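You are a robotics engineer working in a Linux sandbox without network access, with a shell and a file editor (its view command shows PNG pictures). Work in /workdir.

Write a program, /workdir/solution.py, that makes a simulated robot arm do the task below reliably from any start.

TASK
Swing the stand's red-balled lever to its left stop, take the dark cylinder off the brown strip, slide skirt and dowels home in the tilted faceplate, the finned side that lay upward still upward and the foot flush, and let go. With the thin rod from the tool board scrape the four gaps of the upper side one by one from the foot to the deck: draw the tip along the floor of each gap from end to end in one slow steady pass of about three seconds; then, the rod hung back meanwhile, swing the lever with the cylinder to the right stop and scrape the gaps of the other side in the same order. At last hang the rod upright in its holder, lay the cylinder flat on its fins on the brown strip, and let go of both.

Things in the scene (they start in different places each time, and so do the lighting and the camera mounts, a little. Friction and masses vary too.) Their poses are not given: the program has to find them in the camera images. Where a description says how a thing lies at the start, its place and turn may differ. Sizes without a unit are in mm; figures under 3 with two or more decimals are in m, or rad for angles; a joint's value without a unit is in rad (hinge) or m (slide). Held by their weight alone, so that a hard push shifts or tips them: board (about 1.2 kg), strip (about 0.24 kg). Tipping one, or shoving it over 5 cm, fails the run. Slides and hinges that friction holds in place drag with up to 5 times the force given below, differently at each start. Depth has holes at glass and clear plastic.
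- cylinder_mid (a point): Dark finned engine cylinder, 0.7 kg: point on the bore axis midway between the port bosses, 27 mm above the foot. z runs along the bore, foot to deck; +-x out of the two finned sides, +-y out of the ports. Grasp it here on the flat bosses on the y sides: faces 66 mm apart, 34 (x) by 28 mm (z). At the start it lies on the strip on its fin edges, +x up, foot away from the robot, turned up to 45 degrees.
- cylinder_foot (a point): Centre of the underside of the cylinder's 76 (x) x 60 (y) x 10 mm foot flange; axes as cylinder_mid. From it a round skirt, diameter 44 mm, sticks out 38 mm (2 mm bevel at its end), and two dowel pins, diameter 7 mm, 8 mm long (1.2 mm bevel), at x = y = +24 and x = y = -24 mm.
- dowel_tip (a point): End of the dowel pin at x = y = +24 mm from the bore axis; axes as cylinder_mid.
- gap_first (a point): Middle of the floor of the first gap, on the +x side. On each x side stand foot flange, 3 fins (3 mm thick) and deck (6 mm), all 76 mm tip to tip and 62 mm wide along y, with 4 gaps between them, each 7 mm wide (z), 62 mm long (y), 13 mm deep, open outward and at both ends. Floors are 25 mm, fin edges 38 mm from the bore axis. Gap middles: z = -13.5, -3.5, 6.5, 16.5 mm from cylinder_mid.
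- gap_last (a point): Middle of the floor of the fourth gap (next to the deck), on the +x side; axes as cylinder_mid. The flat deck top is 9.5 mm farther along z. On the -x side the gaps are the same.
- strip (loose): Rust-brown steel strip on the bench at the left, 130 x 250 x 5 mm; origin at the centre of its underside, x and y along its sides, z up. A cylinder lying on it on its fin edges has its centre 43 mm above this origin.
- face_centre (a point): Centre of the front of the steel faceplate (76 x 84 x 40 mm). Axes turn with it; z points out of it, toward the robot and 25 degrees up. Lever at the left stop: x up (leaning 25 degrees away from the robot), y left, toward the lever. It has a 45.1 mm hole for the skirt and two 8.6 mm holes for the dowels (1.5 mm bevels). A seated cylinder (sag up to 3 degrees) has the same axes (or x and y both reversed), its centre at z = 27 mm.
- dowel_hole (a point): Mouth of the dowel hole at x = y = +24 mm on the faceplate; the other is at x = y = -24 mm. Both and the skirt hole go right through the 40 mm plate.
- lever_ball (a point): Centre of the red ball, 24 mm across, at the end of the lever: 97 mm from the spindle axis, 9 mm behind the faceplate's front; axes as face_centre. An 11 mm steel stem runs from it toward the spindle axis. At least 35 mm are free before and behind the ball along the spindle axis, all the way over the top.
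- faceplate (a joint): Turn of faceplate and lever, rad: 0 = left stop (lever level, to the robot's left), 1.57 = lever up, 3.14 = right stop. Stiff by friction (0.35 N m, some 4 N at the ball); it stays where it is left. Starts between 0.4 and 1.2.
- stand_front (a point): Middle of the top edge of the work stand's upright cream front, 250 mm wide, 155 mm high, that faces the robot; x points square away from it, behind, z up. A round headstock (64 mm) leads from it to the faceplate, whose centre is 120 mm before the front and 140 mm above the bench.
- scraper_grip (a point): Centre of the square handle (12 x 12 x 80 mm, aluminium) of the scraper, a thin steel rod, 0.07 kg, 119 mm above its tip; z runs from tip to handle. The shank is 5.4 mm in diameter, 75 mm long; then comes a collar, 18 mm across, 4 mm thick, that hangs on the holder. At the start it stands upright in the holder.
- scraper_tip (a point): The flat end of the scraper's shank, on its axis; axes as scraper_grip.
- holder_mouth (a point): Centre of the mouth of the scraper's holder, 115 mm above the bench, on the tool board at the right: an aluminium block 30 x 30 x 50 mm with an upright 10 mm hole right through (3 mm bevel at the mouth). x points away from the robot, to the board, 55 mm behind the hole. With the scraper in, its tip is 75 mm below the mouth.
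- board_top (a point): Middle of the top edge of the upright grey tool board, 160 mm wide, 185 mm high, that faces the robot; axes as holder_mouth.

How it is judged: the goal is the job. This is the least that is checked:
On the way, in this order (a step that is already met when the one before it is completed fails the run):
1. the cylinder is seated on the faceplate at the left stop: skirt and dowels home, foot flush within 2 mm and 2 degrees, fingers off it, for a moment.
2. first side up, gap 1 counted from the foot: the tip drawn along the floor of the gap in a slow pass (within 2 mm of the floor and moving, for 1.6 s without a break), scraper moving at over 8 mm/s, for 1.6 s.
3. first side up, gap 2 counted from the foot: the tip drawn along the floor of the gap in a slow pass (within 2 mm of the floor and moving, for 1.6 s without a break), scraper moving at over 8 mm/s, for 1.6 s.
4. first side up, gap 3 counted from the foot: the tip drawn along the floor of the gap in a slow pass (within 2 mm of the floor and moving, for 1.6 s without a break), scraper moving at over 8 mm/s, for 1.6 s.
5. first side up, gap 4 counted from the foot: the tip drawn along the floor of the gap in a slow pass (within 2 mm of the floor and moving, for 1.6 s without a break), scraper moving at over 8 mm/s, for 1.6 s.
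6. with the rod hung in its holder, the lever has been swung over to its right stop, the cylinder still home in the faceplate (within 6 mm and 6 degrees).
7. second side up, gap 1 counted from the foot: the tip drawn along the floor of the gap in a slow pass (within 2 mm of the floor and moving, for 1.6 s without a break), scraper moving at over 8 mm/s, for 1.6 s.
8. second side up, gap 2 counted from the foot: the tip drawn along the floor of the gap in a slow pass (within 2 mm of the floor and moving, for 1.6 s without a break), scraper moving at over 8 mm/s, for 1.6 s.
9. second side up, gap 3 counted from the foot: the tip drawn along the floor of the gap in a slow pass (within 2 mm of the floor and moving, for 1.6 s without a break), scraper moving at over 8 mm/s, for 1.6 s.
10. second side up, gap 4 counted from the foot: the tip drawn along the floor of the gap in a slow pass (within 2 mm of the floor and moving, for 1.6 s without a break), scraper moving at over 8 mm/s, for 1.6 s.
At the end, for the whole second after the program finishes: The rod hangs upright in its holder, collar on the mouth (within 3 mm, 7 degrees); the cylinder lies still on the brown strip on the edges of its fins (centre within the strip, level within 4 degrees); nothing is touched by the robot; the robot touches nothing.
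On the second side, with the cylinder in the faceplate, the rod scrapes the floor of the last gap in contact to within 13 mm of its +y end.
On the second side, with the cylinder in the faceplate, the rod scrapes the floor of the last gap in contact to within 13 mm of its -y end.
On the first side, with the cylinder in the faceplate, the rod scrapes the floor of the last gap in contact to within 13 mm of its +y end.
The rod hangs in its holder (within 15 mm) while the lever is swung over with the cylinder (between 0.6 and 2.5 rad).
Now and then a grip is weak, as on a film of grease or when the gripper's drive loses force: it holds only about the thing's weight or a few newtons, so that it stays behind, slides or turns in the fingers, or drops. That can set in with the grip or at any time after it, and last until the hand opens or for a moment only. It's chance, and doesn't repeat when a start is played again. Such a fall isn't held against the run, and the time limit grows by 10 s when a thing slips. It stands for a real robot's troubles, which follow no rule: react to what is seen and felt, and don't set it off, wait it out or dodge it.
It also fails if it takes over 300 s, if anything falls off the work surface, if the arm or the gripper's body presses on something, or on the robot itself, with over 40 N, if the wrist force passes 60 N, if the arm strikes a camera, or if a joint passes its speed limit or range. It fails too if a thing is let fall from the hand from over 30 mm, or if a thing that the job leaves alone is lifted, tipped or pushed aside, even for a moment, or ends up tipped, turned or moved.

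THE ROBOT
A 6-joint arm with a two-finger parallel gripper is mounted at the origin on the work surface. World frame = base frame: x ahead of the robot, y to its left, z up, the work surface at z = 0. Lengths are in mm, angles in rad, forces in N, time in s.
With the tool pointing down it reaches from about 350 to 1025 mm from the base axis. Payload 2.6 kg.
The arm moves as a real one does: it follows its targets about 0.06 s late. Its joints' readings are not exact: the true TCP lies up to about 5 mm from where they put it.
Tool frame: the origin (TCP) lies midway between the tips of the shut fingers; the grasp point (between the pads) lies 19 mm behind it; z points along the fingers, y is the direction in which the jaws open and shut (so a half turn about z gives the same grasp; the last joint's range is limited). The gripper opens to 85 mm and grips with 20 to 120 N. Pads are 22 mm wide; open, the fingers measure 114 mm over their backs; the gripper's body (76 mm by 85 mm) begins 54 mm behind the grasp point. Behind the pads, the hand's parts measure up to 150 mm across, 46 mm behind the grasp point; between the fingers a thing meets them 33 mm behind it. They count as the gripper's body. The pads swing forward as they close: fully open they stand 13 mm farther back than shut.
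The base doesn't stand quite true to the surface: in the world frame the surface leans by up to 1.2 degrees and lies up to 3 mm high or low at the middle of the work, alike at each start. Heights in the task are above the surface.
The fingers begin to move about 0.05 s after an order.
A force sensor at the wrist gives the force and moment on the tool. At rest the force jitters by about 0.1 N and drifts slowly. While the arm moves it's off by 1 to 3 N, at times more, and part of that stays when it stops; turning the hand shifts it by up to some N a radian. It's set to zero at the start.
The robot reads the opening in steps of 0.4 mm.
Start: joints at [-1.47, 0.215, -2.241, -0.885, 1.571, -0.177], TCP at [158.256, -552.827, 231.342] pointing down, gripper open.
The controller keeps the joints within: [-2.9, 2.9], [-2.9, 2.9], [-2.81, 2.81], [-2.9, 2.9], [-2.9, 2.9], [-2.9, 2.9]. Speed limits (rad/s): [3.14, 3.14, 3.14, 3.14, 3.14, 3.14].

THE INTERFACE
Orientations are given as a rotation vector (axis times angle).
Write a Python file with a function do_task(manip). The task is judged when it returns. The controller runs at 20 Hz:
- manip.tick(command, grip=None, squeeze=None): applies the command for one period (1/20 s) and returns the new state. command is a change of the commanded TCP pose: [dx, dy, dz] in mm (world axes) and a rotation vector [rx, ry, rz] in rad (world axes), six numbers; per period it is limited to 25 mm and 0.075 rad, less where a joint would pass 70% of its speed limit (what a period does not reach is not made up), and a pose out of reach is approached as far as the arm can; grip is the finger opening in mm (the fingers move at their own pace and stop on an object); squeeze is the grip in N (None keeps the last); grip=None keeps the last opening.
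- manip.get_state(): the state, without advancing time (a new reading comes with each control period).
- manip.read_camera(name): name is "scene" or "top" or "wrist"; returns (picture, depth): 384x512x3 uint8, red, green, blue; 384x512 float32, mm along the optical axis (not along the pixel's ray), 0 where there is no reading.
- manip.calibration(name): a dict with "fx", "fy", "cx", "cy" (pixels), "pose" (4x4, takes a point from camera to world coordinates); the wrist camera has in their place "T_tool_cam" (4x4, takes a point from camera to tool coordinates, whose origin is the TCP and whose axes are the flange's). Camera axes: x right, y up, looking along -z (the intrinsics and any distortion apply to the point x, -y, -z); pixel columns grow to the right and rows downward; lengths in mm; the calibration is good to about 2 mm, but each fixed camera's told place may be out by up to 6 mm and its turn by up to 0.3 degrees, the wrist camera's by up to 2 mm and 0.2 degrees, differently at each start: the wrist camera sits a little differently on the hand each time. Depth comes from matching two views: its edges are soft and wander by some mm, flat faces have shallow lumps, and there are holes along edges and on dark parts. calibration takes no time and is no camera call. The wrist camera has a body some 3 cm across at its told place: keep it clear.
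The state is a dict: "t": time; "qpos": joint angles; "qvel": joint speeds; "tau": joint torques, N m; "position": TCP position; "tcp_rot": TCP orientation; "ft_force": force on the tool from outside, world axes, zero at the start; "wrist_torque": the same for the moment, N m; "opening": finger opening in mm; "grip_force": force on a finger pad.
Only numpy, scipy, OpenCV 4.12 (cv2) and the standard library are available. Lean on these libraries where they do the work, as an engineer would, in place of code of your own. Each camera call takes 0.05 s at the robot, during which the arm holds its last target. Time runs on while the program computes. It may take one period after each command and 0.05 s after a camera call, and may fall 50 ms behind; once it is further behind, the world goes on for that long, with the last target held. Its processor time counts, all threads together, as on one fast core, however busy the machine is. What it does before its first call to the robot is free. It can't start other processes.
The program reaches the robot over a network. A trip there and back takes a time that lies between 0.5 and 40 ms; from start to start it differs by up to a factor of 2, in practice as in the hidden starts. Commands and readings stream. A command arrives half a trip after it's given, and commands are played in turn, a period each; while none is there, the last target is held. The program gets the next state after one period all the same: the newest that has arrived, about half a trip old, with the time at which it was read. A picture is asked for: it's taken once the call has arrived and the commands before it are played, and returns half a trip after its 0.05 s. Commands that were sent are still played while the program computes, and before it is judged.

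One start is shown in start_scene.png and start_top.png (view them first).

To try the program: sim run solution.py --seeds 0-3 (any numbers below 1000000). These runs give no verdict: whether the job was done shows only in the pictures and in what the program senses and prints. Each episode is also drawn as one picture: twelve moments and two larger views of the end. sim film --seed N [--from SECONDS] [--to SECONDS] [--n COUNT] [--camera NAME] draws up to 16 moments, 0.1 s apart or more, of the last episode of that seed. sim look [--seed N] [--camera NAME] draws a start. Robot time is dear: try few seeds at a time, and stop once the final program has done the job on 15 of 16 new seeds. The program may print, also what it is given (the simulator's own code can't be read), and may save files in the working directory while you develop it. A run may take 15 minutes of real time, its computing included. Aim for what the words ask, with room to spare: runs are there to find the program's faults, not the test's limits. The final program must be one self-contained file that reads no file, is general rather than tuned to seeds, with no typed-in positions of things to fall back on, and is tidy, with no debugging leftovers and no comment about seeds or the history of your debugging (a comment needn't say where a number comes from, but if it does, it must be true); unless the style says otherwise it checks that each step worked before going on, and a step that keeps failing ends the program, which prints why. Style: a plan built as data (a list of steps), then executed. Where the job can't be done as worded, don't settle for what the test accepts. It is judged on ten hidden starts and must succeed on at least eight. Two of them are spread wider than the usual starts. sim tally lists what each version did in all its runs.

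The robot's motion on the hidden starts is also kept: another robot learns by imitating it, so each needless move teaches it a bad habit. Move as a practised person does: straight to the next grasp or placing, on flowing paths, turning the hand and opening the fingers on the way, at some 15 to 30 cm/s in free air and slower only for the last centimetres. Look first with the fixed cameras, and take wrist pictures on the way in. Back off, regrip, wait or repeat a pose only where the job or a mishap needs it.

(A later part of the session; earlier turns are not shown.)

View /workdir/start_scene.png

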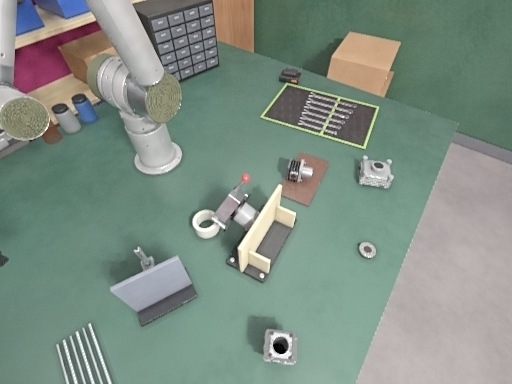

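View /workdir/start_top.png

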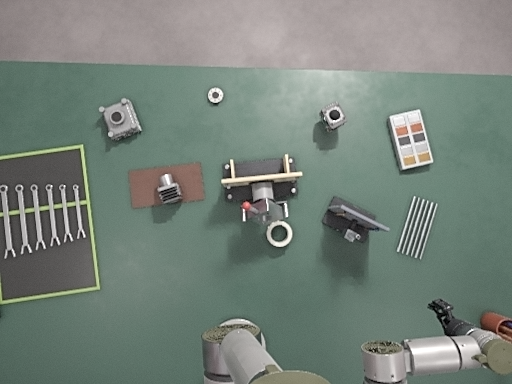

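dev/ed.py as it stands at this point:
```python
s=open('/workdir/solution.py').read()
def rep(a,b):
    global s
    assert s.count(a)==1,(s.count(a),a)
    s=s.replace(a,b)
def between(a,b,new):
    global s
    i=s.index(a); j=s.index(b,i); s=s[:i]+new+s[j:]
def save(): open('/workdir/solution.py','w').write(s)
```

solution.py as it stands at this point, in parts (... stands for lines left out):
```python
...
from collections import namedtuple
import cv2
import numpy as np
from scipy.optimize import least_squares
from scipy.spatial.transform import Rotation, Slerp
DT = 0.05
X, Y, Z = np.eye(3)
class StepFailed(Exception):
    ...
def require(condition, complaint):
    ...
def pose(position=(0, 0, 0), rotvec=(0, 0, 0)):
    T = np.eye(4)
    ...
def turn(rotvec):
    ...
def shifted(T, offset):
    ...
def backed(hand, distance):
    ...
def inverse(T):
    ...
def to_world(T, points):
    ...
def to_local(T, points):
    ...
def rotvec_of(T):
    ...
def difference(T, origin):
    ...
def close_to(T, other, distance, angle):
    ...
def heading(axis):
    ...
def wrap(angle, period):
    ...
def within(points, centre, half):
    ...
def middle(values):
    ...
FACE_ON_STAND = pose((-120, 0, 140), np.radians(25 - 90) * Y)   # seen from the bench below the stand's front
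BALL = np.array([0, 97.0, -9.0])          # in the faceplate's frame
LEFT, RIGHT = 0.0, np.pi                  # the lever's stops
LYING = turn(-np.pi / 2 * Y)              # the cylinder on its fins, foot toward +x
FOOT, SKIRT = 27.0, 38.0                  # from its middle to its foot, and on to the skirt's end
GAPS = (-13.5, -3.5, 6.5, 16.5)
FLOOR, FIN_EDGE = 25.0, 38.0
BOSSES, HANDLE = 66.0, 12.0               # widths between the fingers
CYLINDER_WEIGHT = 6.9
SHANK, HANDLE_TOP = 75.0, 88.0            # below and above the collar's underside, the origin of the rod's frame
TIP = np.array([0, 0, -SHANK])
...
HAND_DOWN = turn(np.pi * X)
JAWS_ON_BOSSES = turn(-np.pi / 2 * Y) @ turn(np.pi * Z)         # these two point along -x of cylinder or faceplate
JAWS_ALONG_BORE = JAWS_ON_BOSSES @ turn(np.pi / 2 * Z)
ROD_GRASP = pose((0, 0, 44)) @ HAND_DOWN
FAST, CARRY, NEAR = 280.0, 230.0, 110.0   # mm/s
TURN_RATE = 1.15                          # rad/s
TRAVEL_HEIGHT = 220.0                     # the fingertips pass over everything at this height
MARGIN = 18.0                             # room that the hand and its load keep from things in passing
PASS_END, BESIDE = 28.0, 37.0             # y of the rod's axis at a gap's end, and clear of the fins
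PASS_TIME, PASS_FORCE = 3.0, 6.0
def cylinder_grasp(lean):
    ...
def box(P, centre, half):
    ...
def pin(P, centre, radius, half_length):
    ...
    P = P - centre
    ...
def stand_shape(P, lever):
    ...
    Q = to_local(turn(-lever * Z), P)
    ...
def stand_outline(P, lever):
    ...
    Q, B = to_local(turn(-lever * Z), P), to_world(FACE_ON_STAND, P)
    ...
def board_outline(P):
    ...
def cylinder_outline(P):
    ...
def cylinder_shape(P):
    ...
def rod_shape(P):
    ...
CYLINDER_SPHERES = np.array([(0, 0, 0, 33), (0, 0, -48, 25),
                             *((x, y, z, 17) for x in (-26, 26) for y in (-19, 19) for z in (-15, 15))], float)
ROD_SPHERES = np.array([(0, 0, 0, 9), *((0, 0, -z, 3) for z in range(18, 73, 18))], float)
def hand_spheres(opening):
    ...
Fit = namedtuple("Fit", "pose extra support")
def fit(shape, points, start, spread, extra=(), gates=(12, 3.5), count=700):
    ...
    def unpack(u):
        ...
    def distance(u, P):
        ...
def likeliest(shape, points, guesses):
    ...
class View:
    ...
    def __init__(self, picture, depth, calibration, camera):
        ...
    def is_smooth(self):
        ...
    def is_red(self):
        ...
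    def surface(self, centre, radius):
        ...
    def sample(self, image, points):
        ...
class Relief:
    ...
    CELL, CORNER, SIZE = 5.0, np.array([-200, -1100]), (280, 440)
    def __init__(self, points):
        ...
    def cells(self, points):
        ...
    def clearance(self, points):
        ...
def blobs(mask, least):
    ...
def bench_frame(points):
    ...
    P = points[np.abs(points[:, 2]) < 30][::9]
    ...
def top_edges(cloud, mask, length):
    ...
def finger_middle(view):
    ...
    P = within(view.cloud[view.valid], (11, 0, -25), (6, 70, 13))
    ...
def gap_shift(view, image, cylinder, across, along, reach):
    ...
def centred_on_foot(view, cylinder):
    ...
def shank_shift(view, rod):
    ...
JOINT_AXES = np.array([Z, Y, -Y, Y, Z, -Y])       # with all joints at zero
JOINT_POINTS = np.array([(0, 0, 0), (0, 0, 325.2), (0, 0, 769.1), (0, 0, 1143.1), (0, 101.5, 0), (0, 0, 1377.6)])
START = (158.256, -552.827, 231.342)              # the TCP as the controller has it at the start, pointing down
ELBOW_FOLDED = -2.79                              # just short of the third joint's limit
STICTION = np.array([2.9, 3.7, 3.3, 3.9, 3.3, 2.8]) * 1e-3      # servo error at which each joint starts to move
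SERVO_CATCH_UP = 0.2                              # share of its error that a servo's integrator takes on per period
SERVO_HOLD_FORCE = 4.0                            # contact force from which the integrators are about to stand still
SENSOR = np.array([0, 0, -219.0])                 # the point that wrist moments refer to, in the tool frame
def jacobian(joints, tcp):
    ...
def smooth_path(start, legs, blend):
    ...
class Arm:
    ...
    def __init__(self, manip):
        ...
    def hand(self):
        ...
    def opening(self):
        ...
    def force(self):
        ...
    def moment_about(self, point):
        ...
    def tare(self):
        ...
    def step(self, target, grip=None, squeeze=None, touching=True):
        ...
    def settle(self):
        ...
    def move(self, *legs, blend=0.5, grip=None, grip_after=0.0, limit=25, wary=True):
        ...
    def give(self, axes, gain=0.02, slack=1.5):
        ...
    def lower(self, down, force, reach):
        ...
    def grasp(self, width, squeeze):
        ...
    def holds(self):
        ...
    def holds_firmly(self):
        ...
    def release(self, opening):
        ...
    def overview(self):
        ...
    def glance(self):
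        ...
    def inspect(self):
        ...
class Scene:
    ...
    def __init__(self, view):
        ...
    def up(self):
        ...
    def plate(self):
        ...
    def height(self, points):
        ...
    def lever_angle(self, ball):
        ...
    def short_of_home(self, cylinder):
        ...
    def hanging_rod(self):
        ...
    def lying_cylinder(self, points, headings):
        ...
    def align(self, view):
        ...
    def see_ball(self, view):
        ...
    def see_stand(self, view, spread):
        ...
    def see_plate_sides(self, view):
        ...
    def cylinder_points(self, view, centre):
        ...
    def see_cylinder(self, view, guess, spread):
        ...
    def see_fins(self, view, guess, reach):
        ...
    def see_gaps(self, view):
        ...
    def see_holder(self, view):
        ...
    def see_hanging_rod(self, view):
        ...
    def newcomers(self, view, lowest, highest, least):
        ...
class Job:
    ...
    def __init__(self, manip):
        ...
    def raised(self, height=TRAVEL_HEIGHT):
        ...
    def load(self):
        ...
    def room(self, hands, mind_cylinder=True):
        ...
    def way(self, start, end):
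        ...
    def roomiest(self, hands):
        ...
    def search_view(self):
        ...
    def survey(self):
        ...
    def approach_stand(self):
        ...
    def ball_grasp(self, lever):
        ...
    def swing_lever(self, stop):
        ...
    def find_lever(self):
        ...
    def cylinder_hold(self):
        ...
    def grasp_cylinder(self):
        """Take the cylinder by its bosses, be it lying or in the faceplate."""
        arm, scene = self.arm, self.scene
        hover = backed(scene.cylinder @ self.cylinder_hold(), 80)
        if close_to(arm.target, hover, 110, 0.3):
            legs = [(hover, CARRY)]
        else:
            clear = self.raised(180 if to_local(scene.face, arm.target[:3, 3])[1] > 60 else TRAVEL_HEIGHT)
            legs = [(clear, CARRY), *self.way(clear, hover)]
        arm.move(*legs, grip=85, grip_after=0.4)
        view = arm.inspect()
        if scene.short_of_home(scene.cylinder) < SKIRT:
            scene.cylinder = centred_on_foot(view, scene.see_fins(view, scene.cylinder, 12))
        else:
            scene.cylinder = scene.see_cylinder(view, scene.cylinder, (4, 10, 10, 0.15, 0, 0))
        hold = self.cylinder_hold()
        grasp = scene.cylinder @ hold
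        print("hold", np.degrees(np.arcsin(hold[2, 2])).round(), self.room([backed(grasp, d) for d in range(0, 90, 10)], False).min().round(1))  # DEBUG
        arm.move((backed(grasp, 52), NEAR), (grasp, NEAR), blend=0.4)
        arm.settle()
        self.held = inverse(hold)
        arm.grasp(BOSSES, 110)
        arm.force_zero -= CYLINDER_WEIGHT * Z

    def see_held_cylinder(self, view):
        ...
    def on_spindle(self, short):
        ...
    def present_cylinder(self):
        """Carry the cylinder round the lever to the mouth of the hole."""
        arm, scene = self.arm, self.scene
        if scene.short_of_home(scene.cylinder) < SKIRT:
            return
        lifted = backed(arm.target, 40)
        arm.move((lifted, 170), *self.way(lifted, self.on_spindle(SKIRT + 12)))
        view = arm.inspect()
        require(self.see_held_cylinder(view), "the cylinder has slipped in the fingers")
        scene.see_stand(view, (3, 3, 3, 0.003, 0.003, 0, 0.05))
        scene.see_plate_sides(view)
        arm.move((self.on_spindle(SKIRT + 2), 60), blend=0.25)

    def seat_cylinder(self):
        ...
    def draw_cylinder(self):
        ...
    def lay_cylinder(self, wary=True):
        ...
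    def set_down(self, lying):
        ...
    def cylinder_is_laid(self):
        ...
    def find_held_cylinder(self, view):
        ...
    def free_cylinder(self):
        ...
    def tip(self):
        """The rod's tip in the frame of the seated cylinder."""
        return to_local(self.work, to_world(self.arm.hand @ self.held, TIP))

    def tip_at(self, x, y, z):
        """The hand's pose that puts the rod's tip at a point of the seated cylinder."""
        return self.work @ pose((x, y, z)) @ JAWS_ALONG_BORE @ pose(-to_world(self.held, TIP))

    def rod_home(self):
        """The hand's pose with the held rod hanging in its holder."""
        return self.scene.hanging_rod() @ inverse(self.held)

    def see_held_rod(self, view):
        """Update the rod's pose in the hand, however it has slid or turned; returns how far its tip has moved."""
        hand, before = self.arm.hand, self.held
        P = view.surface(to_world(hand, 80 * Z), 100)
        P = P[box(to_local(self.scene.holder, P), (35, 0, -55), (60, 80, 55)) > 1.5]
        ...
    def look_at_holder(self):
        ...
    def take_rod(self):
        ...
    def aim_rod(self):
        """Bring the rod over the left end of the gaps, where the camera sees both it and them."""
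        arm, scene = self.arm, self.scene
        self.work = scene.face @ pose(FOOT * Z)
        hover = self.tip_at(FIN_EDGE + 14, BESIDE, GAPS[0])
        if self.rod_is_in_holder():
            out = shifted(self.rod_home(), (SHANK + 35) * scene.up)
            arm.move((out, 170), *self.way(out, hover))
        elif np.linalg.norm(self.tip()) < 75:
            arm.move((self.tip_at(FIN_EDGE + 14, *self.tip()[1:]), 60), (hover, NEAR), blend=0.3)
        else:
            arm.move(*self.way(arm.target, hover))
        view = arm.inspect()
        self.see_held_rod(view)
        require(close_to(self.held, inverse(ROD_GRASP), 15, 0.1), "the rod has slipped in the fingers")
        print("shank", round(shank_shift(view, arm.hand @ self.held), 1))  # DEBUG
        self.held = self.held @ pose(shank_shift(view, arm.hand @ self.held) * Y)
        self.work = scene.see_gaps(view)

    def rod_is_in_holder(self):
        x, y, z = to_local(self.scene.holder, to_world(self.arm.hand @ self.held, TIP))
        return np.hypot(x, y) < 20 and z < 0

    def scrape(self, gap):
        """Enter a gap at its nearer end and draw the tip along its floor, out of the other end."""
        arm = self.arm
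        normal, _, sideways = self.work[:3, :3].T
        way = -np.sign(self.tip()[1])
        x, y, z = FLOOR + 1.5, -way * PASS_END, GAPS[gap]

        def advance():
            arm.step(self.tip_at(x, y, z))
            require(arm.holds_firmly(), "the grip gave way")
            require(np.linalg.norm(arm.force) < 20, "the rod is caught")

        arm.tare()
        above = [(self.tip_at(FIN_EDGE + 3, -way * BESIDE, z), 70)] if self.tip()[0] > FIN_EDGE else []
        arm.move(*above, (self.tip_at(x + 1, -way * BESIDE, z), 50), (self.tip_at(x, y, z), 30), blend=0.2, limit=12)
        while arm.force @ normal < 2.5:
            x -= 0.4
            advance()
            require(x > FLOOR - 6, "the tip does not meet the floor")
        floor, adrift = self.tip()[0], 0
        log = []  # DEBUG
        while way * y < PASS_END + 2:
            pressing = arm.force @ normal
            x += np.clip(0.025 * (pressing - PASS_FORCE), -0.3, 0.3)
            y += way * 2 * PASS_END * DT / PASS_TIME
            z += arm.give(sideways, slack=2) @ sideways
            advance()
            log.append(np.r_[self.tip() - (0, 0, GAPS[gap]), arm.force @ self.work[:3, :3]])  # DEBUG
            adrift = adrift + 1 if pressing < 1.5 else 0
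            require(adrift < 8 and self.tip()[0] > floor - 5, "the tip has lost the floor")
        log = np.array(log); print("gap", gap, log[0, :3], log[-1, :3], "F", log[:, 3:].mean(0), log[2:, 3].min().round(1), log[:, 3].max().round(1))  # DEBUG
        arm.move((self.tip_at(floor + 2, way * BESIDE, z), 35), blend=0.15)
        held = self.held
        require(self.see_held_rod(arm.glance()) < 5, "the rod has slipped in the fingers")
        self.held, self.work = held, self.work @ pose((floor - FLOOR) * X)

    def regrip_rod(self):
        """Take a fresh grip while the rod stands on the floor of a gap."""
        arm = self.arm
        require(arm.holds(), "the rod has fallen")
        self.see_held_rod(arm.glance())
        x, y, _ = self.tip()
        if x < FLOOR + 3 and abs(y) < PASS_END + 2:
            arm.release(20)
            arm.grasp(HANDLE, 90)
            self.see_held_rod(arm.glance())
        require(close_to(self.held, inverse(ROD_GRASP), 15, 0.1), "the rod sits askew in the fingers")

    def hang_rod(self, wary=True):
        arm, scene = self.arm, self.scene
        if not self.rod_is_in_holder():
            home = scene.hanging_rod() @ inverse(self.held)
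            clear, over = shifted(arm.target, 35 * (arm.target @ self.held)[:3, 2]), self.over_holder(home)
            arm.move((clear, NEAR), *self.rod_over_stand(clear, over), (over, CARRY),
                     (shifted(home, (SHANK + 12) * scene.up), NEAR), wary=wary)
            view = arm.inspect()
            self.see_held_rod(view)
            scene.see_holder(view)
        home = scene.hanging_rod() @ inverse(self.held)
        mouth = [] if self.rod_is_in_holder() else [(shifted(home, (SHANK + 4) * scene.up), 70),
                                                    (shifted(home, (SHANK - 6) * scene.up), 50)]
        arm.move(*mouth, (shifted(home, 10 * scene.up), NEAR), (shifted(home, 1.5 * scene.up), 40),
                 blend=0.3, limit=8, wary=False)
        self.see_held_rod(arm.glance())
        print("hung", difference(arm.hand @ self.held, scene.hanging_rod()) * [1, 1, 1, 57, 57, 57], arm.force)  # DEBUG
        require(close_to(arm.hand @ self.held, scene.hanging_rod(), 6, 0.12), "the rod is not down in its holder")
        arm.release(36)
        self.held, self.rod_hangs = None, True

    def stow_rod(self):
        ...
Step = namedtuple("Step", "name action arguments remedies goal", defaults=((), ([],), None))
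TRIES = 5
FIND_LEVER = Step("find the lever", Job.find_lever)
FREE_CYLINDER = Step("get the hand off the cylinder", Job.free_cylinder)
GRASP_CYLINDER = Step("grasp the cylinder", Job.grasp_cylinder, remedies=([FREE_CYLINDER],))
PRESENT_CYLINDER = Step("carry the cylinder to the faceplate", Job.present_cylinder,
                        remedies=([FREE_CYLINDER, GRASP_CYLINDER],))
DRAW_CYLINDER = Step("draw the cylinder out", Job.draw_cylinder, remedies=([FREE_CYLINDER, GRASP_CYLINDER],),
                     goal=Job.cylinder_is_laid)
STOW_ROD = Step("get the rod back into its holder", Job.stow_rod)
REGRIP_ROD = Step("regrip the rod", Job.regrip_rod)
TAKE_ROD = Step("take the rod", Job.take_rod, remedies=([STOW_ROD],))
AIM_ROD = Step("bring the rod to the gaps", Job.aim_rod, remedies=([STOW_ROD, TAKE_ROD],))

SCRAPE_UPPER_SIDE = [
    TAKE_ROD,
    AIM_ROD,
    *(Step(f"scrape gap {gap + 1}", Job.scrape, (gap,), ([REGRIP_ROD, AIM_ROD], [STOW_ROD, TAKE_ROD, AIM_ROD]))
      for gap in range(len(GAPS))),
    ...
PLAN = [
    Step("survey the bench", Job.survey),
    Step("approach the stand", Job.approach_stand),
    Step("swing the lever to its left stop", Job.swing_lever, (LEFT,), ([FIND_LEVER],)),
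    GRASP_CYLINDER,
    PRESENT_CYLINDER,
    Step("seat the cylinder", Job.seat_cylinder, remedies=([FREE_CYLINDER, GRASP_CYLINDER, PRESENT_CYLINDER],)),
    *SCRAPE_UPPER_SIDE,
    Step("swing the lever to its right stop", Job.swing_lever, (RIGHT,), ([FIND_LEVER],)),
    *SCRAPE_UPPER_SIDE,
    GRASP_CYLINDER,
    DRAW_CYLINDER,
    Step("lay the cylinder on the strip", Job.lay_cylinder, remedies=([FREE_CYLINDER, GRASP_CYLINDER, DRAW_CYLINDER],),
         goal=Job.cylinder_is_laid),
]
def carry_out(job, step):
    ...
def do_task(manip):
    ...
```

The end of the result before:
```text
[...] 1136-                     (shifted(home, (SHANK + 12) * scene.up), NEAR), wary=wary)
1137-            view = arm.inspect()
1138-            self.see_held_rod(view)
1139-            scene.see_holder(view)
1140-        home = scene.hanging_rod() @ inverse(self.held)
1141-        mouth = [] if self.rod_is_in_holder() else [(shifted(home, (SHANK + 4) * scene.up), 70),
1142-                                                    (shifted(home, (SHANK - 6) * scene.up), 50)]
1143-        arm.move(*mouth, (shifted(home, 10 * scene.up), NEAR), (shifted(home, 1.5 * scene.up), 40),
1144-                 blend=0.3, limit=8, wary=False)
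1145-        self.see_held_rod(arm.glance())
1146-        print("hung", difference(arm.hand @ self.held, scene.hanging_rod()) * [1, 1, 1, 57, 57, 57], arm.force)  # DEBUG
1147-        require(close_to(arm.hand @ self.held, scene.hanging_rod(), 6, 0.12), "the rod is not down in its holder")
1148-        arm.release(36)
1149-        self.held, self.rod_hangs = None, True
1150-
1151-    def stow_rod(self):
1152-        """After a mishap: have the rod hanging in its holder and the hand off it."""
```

```bash
cd /workdir/dev && python3 - <<'E'
from ed import *
rep('''            out = shifted(self.rod_home(), (SHANK + 35) * scene.up)
''','''            out = shifted(arm.target, (35 - self.tip_over_mouth()[2]) * scene.up)
''')
rep('''    def rod_is_in_holder(self):
        x, y, z = to_local(self.scene.holder, to_world(self.arm.hand @ self.held, TIP))
        return np.hypot(x, y) < 20 and z < 0

''','')
rep('''    def rod_home(self):
        """The hand's pose with the held rod hanging in its holder."""
        return self.scene.hanging_rod() @ inverse(self.held)
''','''    def tip_over_mouth(self):
        return to_local(self.scene.holder, to_world(self.arm.hand @ self.held, TIP))

    def rod_is_in_holder(self):
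        x, y, z = self.tip_over_mouth()
        return np.hypot(x, y) < 20 and z < 0

    def over_holder(self, height):
        """The hand's pose with the held rod upright over the holder, its collar so high above the mouth."""
        return self.scene.hanging_rod() @ pose(height * Z) @ inverse(self.held)
''')
between('''            home = scene.hanging_rod() @ inverse(self.held)
            clear''','''            view = arm.inspect()
            self.see_held_rod(view)
            scene.see_holder''','''            clear = shifted(arm.target, 35 * (arm.target @ self.held)[:3, 2])
            arm.move((clear, NEAR), *self.way(clear, self.over_holder(SHANK + 35)),
                     (self.over_holder(SHANK + 12), NEAR), wary=wary)
''')
between('''        home = scene.hanging_rod() @ inverse(self.held)
        mouth''','''        self.see_held_rod(arm.glance())
        print("hung"''','''        mouth = [] if self.rod_is_in_holder() else [(SHANK + 4, 70), (SHANK - 6, 50)]
        arm.move(*((self.over_holder(height), speed) for height, speed in [*mouth, (10, NEAR), (1.5, 40)]),
                 blend=0.3, limit=8, wary=False)
''')
rep('''        """Take a fresh grip while the rod stands on the floor of a gap."""''','''        """Take a fresh grip if the rod stands on the floor of a gap, and check that it is fit to go on with."""''')
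rep('''            self.see_held_rod(arm.glance())
        require(close_to(self.held, inverse(ROD_GRASP), 15, 0.1), "the rod sits askew''','''            self.see_held_rod(arm.glance())
        require(arm.holds_firmly(), "the grip is still weak")
        require(close_to(self.held, inverse(ROD_GRASP), 15, 0.1), "the rod sits askew''')
rep("remedies=([STOW_ROD, TAKE_ROD],))","remedies=([REGRIP_ROD], [STOW_ROD, TAKE_ROD]))")
rep("TRIES = 5","TRIES = 6")
save()
E
cat > mc.py <<'E'
"""kinematic mock: true poses, no sensing; reports clearance and elbow along all free moves"""
import sys,io,contextlib,time,pickle; sys.path.insert(0,'..')
import solution as S
from solution import *
np.set_printoptions(precision=0,suppress=True,linewidth=200)
def fk(q):
    T=np.eye(4)
    for a,p,x in zip(JOINT_AXES,JOINT_POINTS,q): T=T@pose(p,a*x)@pose(-p)
    return T
q0=np.array([-1.47,0.215,-2.241,-0.885,1.571,-0.177])
d=pickle.load(open('../data/r149.pkl','rb'))['log'][0][2]; TOOL=inverse(fk(d['qpos']))@pose(d['position'],d['tcp_rot'])
def ik(T,q):
    for _ in range(2):
        H=fk(q)@TOOL; q=q+np.linalg.solve(jacobian(q,H[:3,3]),difference(T,H))
    return q
class A:
    def __init__(s): s.target=fk(q0)@TOOL; s.grip=None; s.q=q0; s.force_zero=np.zeros(3); s.state={'t':0}; s.rec=[]; s.force=np.zeros(3); s.opening=85
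    hand=property(lambda s:s.target)
    def note(s,P):
        job=s.job; Q=[]
        for T in P[::2]: s.q=ik(T,s.q); Q.append(s.q)
        Q=np.array(Q); o=S.hand_spheres
        if job.held is None or s.grip[0]==24: S.hand_spheres=lambda _:o(s.opening)
        r=job.room(P,s.mind); S.hand_spheres=o
        s.rec.append((s.name,r,Q,len(P)*DT,P)); s.target=P[-1]
    def move(s,*legs,blend=.5,grip=None,**k):
        if grip: s.opening=grip
        s.note(smooth_path(s.target,legs,blend))
    def settle(s):pass
    def inspect(s):pass
    glance=inspect
    def grasp(s,w,f): s.grip=(w,f); s.opening=w
    def release(s,o): s.grip=None; s.opening=o
    def lower(s,*a):pass
def layout(rng,w):
    U=lambda a,b:(a+b)/2+w*(b-a)/2*rng.uniform(-1,1)
    while 1:
        B=pose((U(425,600),U(-85,155),0),np.radians(U(-10,10))*Z); st=pose((U(370,595),U(205,370),0),np.radians(U(-10,10))*Z)
        c=st@pose((rng.uniform(-40,40),rng.uniform(-75,75),43),np.radians(U(-45,45))*Z)@LYING
        h=pose((U(390,640),U(-380,-130),115),np.radians(U(-45,-22))*Z)
        g=lambda T,x0,x1,y:to_local(B,to_world(T,[(a,b,0) for a in np.linspace(x0,x1,8) for b in np.linspace(-y,y,12)]))*[1,1,0]
        base=lambda P:box(P,(140,0,0),(70,125,1)).min()
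        if base(g(st,-65,65,125))<12 or base(g(h,-15,105,80))<12: continue
        if box(g(h,-15,105,80),(20,0,0),(45,110,1)).min()<15: continue
        if np.hypot(*(to_local(B,c[:3,3])[:2]-(4,97)))<48 or np.hypot(*c[:2,3])<400 or np.hypot(*h[:2,3])<400: continue
        return B@pose(120*X)@FACE_ON_STAND,st,c,h,U(.4,1.2)
def play(L):
    sc=Scene.__new__(Scene); sc.bench=np.eye(4); sc.face,sc.strip,sc.cylinder,sc.holder,sc.lever=L
    sc.align=sc.see_holder=sc.see_plate_sides=lambda v:None; sc.see_stand=lambda *a:None
    sc.see_cylinder=sc.see_fins=lambda v,g,s:g; S.centred_on_foot=lambda v,T:T; S.shank_shift=lambda *a:0
    sc.see_hanging_rod=lambda v:sc.hanging_rod(); sc.see_gaps=lambda v:sc.face@pose(FOOT*Z)
    j=Job.__new__(Job); j.arm=a=A(); a.job=j; j.scene=sc; j.held=j.work=None; j.rod_hangs=True; j.see_held_rod=lambda v:0; a.mind=True
    def do(n,f,*x): a.name=n; f(*x)
    class Stop(Exception):pass
    def swing(stop):
        g=a.grasp
        def st(*x): raise Stop
        a.grasp=st
        try: j.swing_lever(stop)
        except Stop: pass
        a.grasp=g; a.name+='_arc'; P=np.array([j.ball_grasp(l) for l in np.linspace(sc.lever,stop,30)]); sc.lever=0 if stop else 3.14
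        a.opening=24; a.note(P); sc.lever=stop; a.opening=44
    do('approach',j.approach_stand); do('left',swing,LEFT); a.mind=False; do('grasp',j.grasp_cylinder); a.mind=True; do('present',j.present_cylinder)
    a.target=j.on_spindle(0); sc.cylinder=a.target@j.held; j.held=None; a.release(85)
    for k in '12':
        do('take'+k,j.take_rod); do('aim'+k,j.aim_rod); a.name='scrape'; a.note(np.array([j.tip_at(FLOOR,y,z) for z in GAPS[::3] for y in np.linspace(-37,37,6)])[::1]); a.target=j.tip_at(FLOOR+2,BESIDE,GAPS[3]); do('hang'+k,j.hang_rod)
        if k=='1': do('right',swing,RIGHT)
    do('regrasp',j.grasp_cylinder); a.target=j.on_spindle(SKIRT+4); do('lay',j.lay_cylinder)
    return a.rec
if __name__=='__main__':
    rng=np.random.default_rng(int(sys.argv[3]) if len(sys.argv)>3 else 0); R={}; out=[]
    for n in range(int(sys.argv[1])):
        L=layout(rng,float(sys.argv[2])); B=inverse(L[0]@inverse(FACE_ON_STAND)@pose(-120*X)); buf=io.StringIO()
        desc='#%d face %s cyl %s %.0f strip %s holder %s'%(n,L[0][:2,3],(B@L[2])[:2,3],np.degrees(heading(-(B@L[2])[:3,2])),(B@L[1])[:2,3],(B@L[3])[:2,3])
        try:
            with contextlib.redirect_stdout(buf): rec=play(L)
        except StepFailed as e: print('FAIL',e,desc,buf.getvalue()[-200:]); continue
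        out.append(buf.getvalue()); cnt={}
        for name,r,Q,t,P in rec:
            cnt[name]=cnt.get(name,0)+1
            far=np.linalg.norm(P[:,None,:3,3]-P[[0,-1],:3,3],axis=2).min(axis=1)>45
            R.setdefault(name+'.%d'%cnt[name],[]).append((r.min(),r[far].min() if far.any() else 99,Q[:,2].min(),np.abs(Q[:,[0,1,3,4,5]]).max(),t,desc))
    for k,v in R.items():
        a=np.array([x[:5] for x in v])
        print('%-11s room min %5.1f med %5.1f | mid %5.1f | q3 %.2f (%d over) q %.2f | t %.2f max %.2f'%(k,a[:,0].min(),np.median(a[:,0]),a[:,1].min(),a[:,2].min(),(a[:,2]<-2.79).sum(),a[:,3].max(),a[:,4].mean(),a[:,4].max()),v[a[:,0].argmin()][5] if a[:,0].min()<np.median(a[:,0])-3 and a[:,0].min()<12 else '')
    import re
    W=np.array([[int(x) for x in re.findall(r'way (\d+)',o)] for o in out if o.count('way')==10]); print('tries',W.mean(0),W.max(0))
    print('lean',np.unique([float(re.findall(r'hold (\S+)',o)[0]) for o in out],return_counts=True))
E
time python3 mc.py 100 1.0
```

```text
approach.1  room min  37.6 med  52.1 | mid  37.6 | q3 -2.67 (0 over) q 1.91 | t 3.32 max 3.85 
left.1      room min   4.2 med   4.2 | mid  27.4 | q3 -2.40 (0 over) q 1.91 | t 1.25 max 1.25 
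left_arc.1  room min  14.4 med  14.4 | mid  30.0 | q3 -2.35 (0 over) q 1.99 | t 1.50 max 1.50 
grasp.1     room min  14.5 med  14.5 | mid  18.2 | q3 -2.85 (1 over) q 2.53 | t 2.17 max 3.00 
grasp.2     room min  14.8 med 107.6 | mid  99.0 | q3 -2.85 (2 over) q 2.68 | t 1.10 max 1.10 
present.1   room min  -1.0 med   4.0 | mid  -1.0 | q3 -2.90 (1 over) q 2.68 | t 1.99 max 2.90 #58 face [432. 151.] cyl [-44.  29.] -13 strip [-69.  80.] holder [   6. -300.]
present.2   room min  -5.4 med  -5.4 | mid  99.0 | q3 -2.67 (0 over) q 1.67 | t 0.40 max 0.40 
take1.1     room min -19.0 med -19.0 | mid   9.9 | q3 -2.63 (0 over) q 1.66 | t 2.28 max 2.70 
take1.2     room min   5.6 med   8.7 | mid  99.0 | q3 -2.71 (0 over) q 1.57 | t 1.00 max 1.00 #81 face [569. -42.] cyl [-40. 253.] -10 strip [-16. 281.] holder [  -4. -207.]
aim1.1      room min -18.0 med -18.0 | mid -18.0 | q3 -2.71 (0 over) q 1.80 | t 2.76 max 3.60 
scrape.1    room min -13.0 med -13.0 | mid  99.0 | q3 -2.06 (0 over) q 1.79 | t 0.60 max 0.60 
hang1.1     room min   3.0 med   3.0 | mid  17.6 | q3 -2.58 (0 over) q 1.81 | t 2.60 max 3.45 
hang1.2     room min -18.0 med -18.0 | mid  99.0 | q3 -2.71 (0 over) q 1.57 | t 1.35 max 1.35 
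right.1     room min   3.7 med   4.2 | mid  10.5 | q3 -2.71 (0 over) q 1.99 | t 2.91 max 3.65 
right_arc.1 room min  -5.9 med  -5.9 | mid  29.5 | q3 -2.36 (0 over) q 1.99 | t 1.50 max 1.50 
take2.1     room min   0.1 med   0.1 | mid  32.0 | q3 -2.62 (0 over) q 1.73 | t 1.89 max 2.60 
take2.2     room min   5.6 med   8.7 | mid  99.0 | q3 -2.71 (0 over) q 1.57 | t 1.00 max 1.00 #81 face [569. -42.] cyl [-40. 253.] -10 strip [-16. 281.] holder [  -4. -207.]
aim2.1      room min -18.0 med -18.0 | mid -18.0 | q3 -2.71 (0 over) q 1.80 | t 2.76 max 3.60 
scrape.2    room min -13.0 med -13.0 | mid  99.0 | q3 -2.06 (0 over) q 1.79 | t 0.60 max 0.60 
hang2.1     room min   3.0 med   3.0 | mid  17.6 | q3 -2.58 (0 over) q 1.81 | t 2.60 max 3.45 
hang2.2     room min -18.0 med -18.0 | mid  99.0 | q3 -2.71 (0 over) q 1.57 | t 1.35 max 1.35 
regrasp.1   room min -15.5 med  -9.1 | mid  21.7 | q3 -2.71 (0 over) q 1.66 | t 2.18 max 2.55 #81 face [569. -42.] cyl [-40. 253.] -10 strip [-16. 281.] holder [  -4. -207.]
regrasp.2   room min   5.5 med   5.5 | mid  99.0 | q3 -2.40 (0 over) q 1.66 | t 1.10 max 1.10 
lay.1       room min  -3.3 med  -3.3 | mid  10.3 | q3 -2.72 (0 over) q 1.81 | t 1.91 max 2.75 
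lay.2       room min  19.7 med 138.2 | mid  99.0 | q3 -2.69 (0 over) q 1.93 | t 0.55 max 0.55 
lay.3       room min   5.5 med   5.5 | mid  99.0 | q3 -2.69 (0 over) q 1.93 | t 0.85 max 0.85 
/workdir/dev/mc.py:87: RuntimeWarning: Mean of empty slice.
  W=np.array([[int(x) for x in re.findall(r'way (\d+)',o)] for o in out if o.count('way')==10]); print('tries',W.mean(0),W.max(0))
numpy/_core/_methods.py:144: RuntimeWarning: invalid value encountered in scalar divide
  ret = ret.dtype.type(ret / rcount)
Traceback (most recent call last):
  File "/workdir/dev/mc.py", line 87, in <module>
    W=np.array([[int(x) for x in re.findall(r'way (\d+)',o)] for o in out if o.count('way')==10]); print('tries',W.mean(0),W.max(0))
                                                                                                                           ~~~~~^^^
ValueError: zero-size array to reduction operation maximum which has no identity

real	1m48.599s
user	1m48.904s
sys	0m0.176s
```

```bash
cd /workdir/dev && python3 - <<'E'
s=open('mc.py').read()
s=s.replace("o.count('way')==10","o.count('way')==9").replace("""        if grip: s.opening=grip
        s.note(smooth_path(s.target,legs,blend))""","""        s.new=(grip or s.opening,int((k.get('grip_after',0)+.15)/DT))
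        s.note(smooth_path(s.target,legs,blend))""")
s=s.replace("""r=job.room(P,s.mind); S.hand_spheres=o""","""r=job.room(P,s.mind)
        if s.new: s.opening=s.new[0]; r[s.new[1]:]=job.room(P,s.mind)[s.new[1]:]; s.new=None
        S.hand_spheres=o
        if job.held is not None and s.grip[0]==12:
            t=to_local(job.scene.holder,(P@job.held@np.r_[TIP,1])[:,:3]); r[(np.hypot(t[:,0],t[:,1])<2)&(t[:,2]<10)]=50""")
s=s.replace("s.opening=85\n","s.opening=85; s.new=None\n").replace("sc.lever=0 if stop else 3.14","sc.lever=-1.57")
open('mc.py','w').write(s)
E
nproc; (OMP_NUM_THREADS=1 python3 mc.py 100 1.0 1 > m1.txt &  OMP_NUM_THREADS=1 python3 mc.py 100 1.3 2 > m2.txt; wait); cat m1.txt m2.txt
```

```text
4
approach.1  room min  38.7 med  52.1 | mid  38.7 | q3 -2.66 (0 over) q 1.82 | t 3.32 max 3.80 
left.1      room min   4.2 med   4.2 | mid  27.4 | q3 -2.44 (0 over) q 1.84 | t 1.25 max 1.25 
left_arc.1  room min  14.4 med  14.4 | mid  31.0 | q3 -2.33 (0 over) q 1.87 | t 1.50 max 1.50 
grasp.1     room min   2.3 med   4.1 | mid  20.2 | q3 -2.82 (3 over) q 3.30 | t 2.16 max 2.90 
grasp.2     room min  -7.9 med 100.8 | mid  99.0 | q3 -2.82 (3 over) q 3.30 | t 1.10 max 1.10 #84 face [493.  36.] cyl [ 16. 159.] 13 strip [-21. 197.] holder [ -26. -240.]
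present.1   room min  -7.5 med   4.0 | mid   1.7 | q3 -2.99 (5 over) q 3.20 | t 2.00 max 2.70 #84 face [493.  36.] cyl [ 16. 159.] 13 strip [-21. 197.] holder [ -26. -240.]
present.2   room min  -5.4 med  -5.4 | mid  99.0 | q3 -2.89 (2 over) q 1.85 | t 0.40 max 0.40 
take1.1     room min   5.5 med   5.5 | mid  15.6 | q3 -2.78 (0 over) q 1.86 | t 2.28 max 2.65 
take1.2     room min   5.5 med   8.5 | mid  99.0 | q3 -2.67 (0 over) q 1.57 | t 1.00 max 1.00 
aim1.1      room min  13.5 med  13.7 | mid  13.5 | q3 -2.67 (0 over) q 1.71 | t 2.79 max 3.70 
scrape.1    room min -13.0 med -13.0 | mid  99.0 | q3 -2.06 (0 over) q 1.70 | t 0.60 max 0.60 
hang1.1     room min   3.0 med   3.0 | mid  17.6 | q3 -2.55 (0 over) q 1.72 | t 2.63 max 3.45 
hang1.2     room min  11.0 med  11.0 | mid  99.0 | q3 -2.67 (0 over) q 1.57 | t 1.35 max 1.35 
right.1     room min   3.5 med   3.8 | mid  10.6 | q3 -2.67 (0 over) q 1.88 | t 2.95 max 3.60 
right_arc.1 room min  12.3 med  12.3 | mid  29.6 | q3 -2.36 (0 over) q 1.87 | t 1.50 max 1.50 
take2.1     room min   4.1 med   4.1 | mid  32.0 | q3 -2.59 (0 over) q 1.64 | t 1.92 max 2.60 
take2.2     room min   5.5 med   8.5 | mid  99.0 | q3 -2.67 (0 over) q 1.57 | t 1.00 max 1.00 
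aim2.1      room min  13.5 med  13.7 | mid  13.5 | q3 -2.67 (0 over) q 1.71 | t 2.79 max 3.70 
scrape.2    room min -13.0 med -13.0 | mid  99.0 | q3 -2.06 (0 over) q 1.70 | t 0.60 max 0.60 
hang2.1     room min   3.0 med   3.0 | mid  17.6 | q3 -2.55 (0 over) q 1.72 | t 2.63 max 3.45 
hang2.2     room min  11.0 med  11.0 | mid  99.0 | q3 -2.67 (0 over) q 1.57 | t 1.35 max 1.35 
regrasp.1   room min   3.5 med   3.8 | mid  14.5 | q3 -2.67 (0 over) q 1.62 | t 2.18 max 2.55 
regrasp.2   room min   5.5 med   5.5 | mid  99.0 | q3 -2.39 (0 over) q 1.62 | t 1.10 max 1.10 
lay.1       room min  -3.3 med  -3.3 | mid  10.1 | q3 -2.76 (0 over) q 1.85 | t 1.87 max 2.55 
lay.2       room min  20.5 med 118.6 | mid  99.0 | q3 -2.71 (0 over) q 1.97 | t 0.55 max 0.55 
lay.3       room min   5.5 med   5.5 | mid  99.0 | q3 -2.71 (0 over) q 1.97 | t 0.85 max 0.85 
approach.1  room min  38.3 med  52.1 | mid  38.3 | q3 -2.72 (0 over) q 2.06 | t 3.36 max 4.00 
left.1      room min   4.2 med   4.2 | mid  27.4 | q3 -2.54 (0 over) q 2.06 | t 1.25 max 1.30 
left_arc.1  room min  14.4 med  14.4 | mid  30.1 | q3 -2.48 (0 over) q 2.05 | t 1.50 max 1.50 
grasp.1     room min   4.1 med   4.1 | mid  16.6 | q3 -2.90 (2 over) q 2.99 | t 2.13 max 3.15 
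grasp.2     room min   6.2 med 132.7 | mid  99.0 | q3 -2.90 (2 over) q 2.99 | t 1.10 max 1.10 #10 face [500. 100.] cyl [-9. 34.] -5 strip [-26.  93.] holder [ -37. -468.]
present.1   room min  -8.5 med   4.0 | mid  -7.9 | q3 -3.07 (4 over) q 2.92 | t 2.11 max 3.05 #10 face [500. 100.] cyl [-9. 34.] -5 strip [-26.  93.] holder [ -37. -468.]
present.2   room min  -5.4 med  -5.4 | mid  99.0 | q3 -2.92 (1 over) q 1.87 | t 0.40 max 0.40 
take1.1     room min   5.5 med   5.5 | mid  15.6 | q3 -2.83 (1 over) q 1.90 | t 2.33 max 3.05 
take1.2     room min   5.0 med   8.7 | mid  99.0 | q3 -2.74 (0 over) q 1.57 | t 1.00 max 1.00 #15 face [438.  61.] cyl [-23. 382.] 5 strip [ 15. 328.] holder [ 134. -358.]
aim1.1      room min  13.5 med  13.7 | mid  13.5 | q3 -2.74 (0 over) q 1.88 | t 2.93 max 4.15 
scrape.1    room min -13.0 med -13.0 | mid  99.0 | q3 -2.13 (0 over) q 1.88 | t 0.60 max 0.60 
hang1.1     room min   3.0 med   3.0 | mid  17.5 | q3 -2.61 (0 over) q 1.90 | t 2.77 max 3.95 
hang1.2     room min  11.0 med  11.0 | mid  99.0 | q3 -2.74 (0 over) q 1.57 | t 1.35 max 1.35 
right.1     room min   3.5 med   3.7 | mid  10.7 | q3 -2.74 (0 over) q 2.05 | t 3.06 max 4.00 
right_arc.1 room min  12.3 med  12.3 | mid  29.6 | q3 -2.49 (0 over) q 2.05 | t 1.50 max 1.50 
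take2.1     room min   4.1 med   4.1 | mid  31.1 | q3 -2.65 (0 over) q 1.82 | t 2.04 max 3.00 
take2.2     room min   5.0 med   8.7 | mid  99.0 | q3 -2.74 (0 over) q 1.57 | t 1.00 max 1.00 #15 face [438.  61.] cyl [-23. 382.] 5 strip [ 15. 328.] holder [ 134. -358.]
aim2.1      room min  13.5 med  13.7 | mid  13.5 | q3 -2.74 (0 over) q 1.88 | t 2.93 max 4.15 
scrape.2    room min -13.0 med -13.0 | mid  99.0 | q3 -2.13 (0 over) q 1.88 | t 0.60 max 0.60 
hang2.1     room min   3.0 med   3.0 | mid  17.5 | q3 -2.61 (0 over) q 1.90 | t 2.77 max 3.95 
hang2.2     room min  11.0 med  11.0 | mid  99.0 | q3 -2.74 (0 over) q 1.57 | t 1.35 max 1.35 
regrasp.1   room min   3.4 med   3.7 | mid  14.1 | q3 -2.74 (0 over) q 1.70 | t 2.23 max 2.95 
regrasp.2   room min   5.5 med   5.5 | mid  99.0 | q3 -2.46 (0 over) q 1.71 | t 1.10 max 1.10 
lay.1       room min  -3.3 med  -3.3 | mid  10.1 | q3 -2.75 (0 over) q 1.91 | t 1.98 max 2.85 
lay.2       room min  21.0 med 138.3 | mid  99.0 | q3 -2.75 (0 over) q 2.03 | t 0.55 max 0.55 
lay.3       room min   5.5 med   5.5 | mid  99.0 | q3 -2.75 (0 over) q 2.03 | t 0.85 max 0.85 
/workdir/dev/mc.py:91: RuntimeWarning: Mean of empty slice.
  W=np.array([[int(x) for x in re.findall(r'way (\d+)',o)] for o in out if o.count('way')==9]); print('tries',W.mean(0),W.max(0))
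numpy/_core/_methods.py:144: RuntimeWarning: invalid value encountered in scalar divide
  ret = ret.dtype.type(ret / rcount)
Traceback (most recent call last):
  File "/workdir/dev/mc.py", line 91, in <module>
    W=np.array([[int(x) for x in re.findall(r'way (\d+)',o)] for o in out if o.count('way')==9]); print('tries',W.mean(0),W.max(0))
                                                                                                                          ~~~~~^^^
ValueError: zero-size array to reduction operation maximum which has no identity
/workdir/dev/mc.py:91: RuntimeWarning: Mean of empty slice.
  W=np.array([[int(x) for x in re.findall(r'way (\d+)',o)] for o in out if o.count('way')==9]); print('tries',W.mean(0),W.max(0))
numpy/_core/_methods.py:144: RuntimeWarning: invalid value encountered in scalar divide
  ret = ret.dtype.type(ret / rcount)
Traceback (most recent call last):
  File "/workdir/dev/mc.py", line 91, in <module>
    W=np.array([[int(x) for x in re.findall(r'way (\d+)',o)] for o in out if o.count('way')==9]); print('tries',W.mean(0),W.max(0))
                                                                                                                          ~~~~~^^^
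ValueError: zero-size array to reduction operation maximum which has no identity
```

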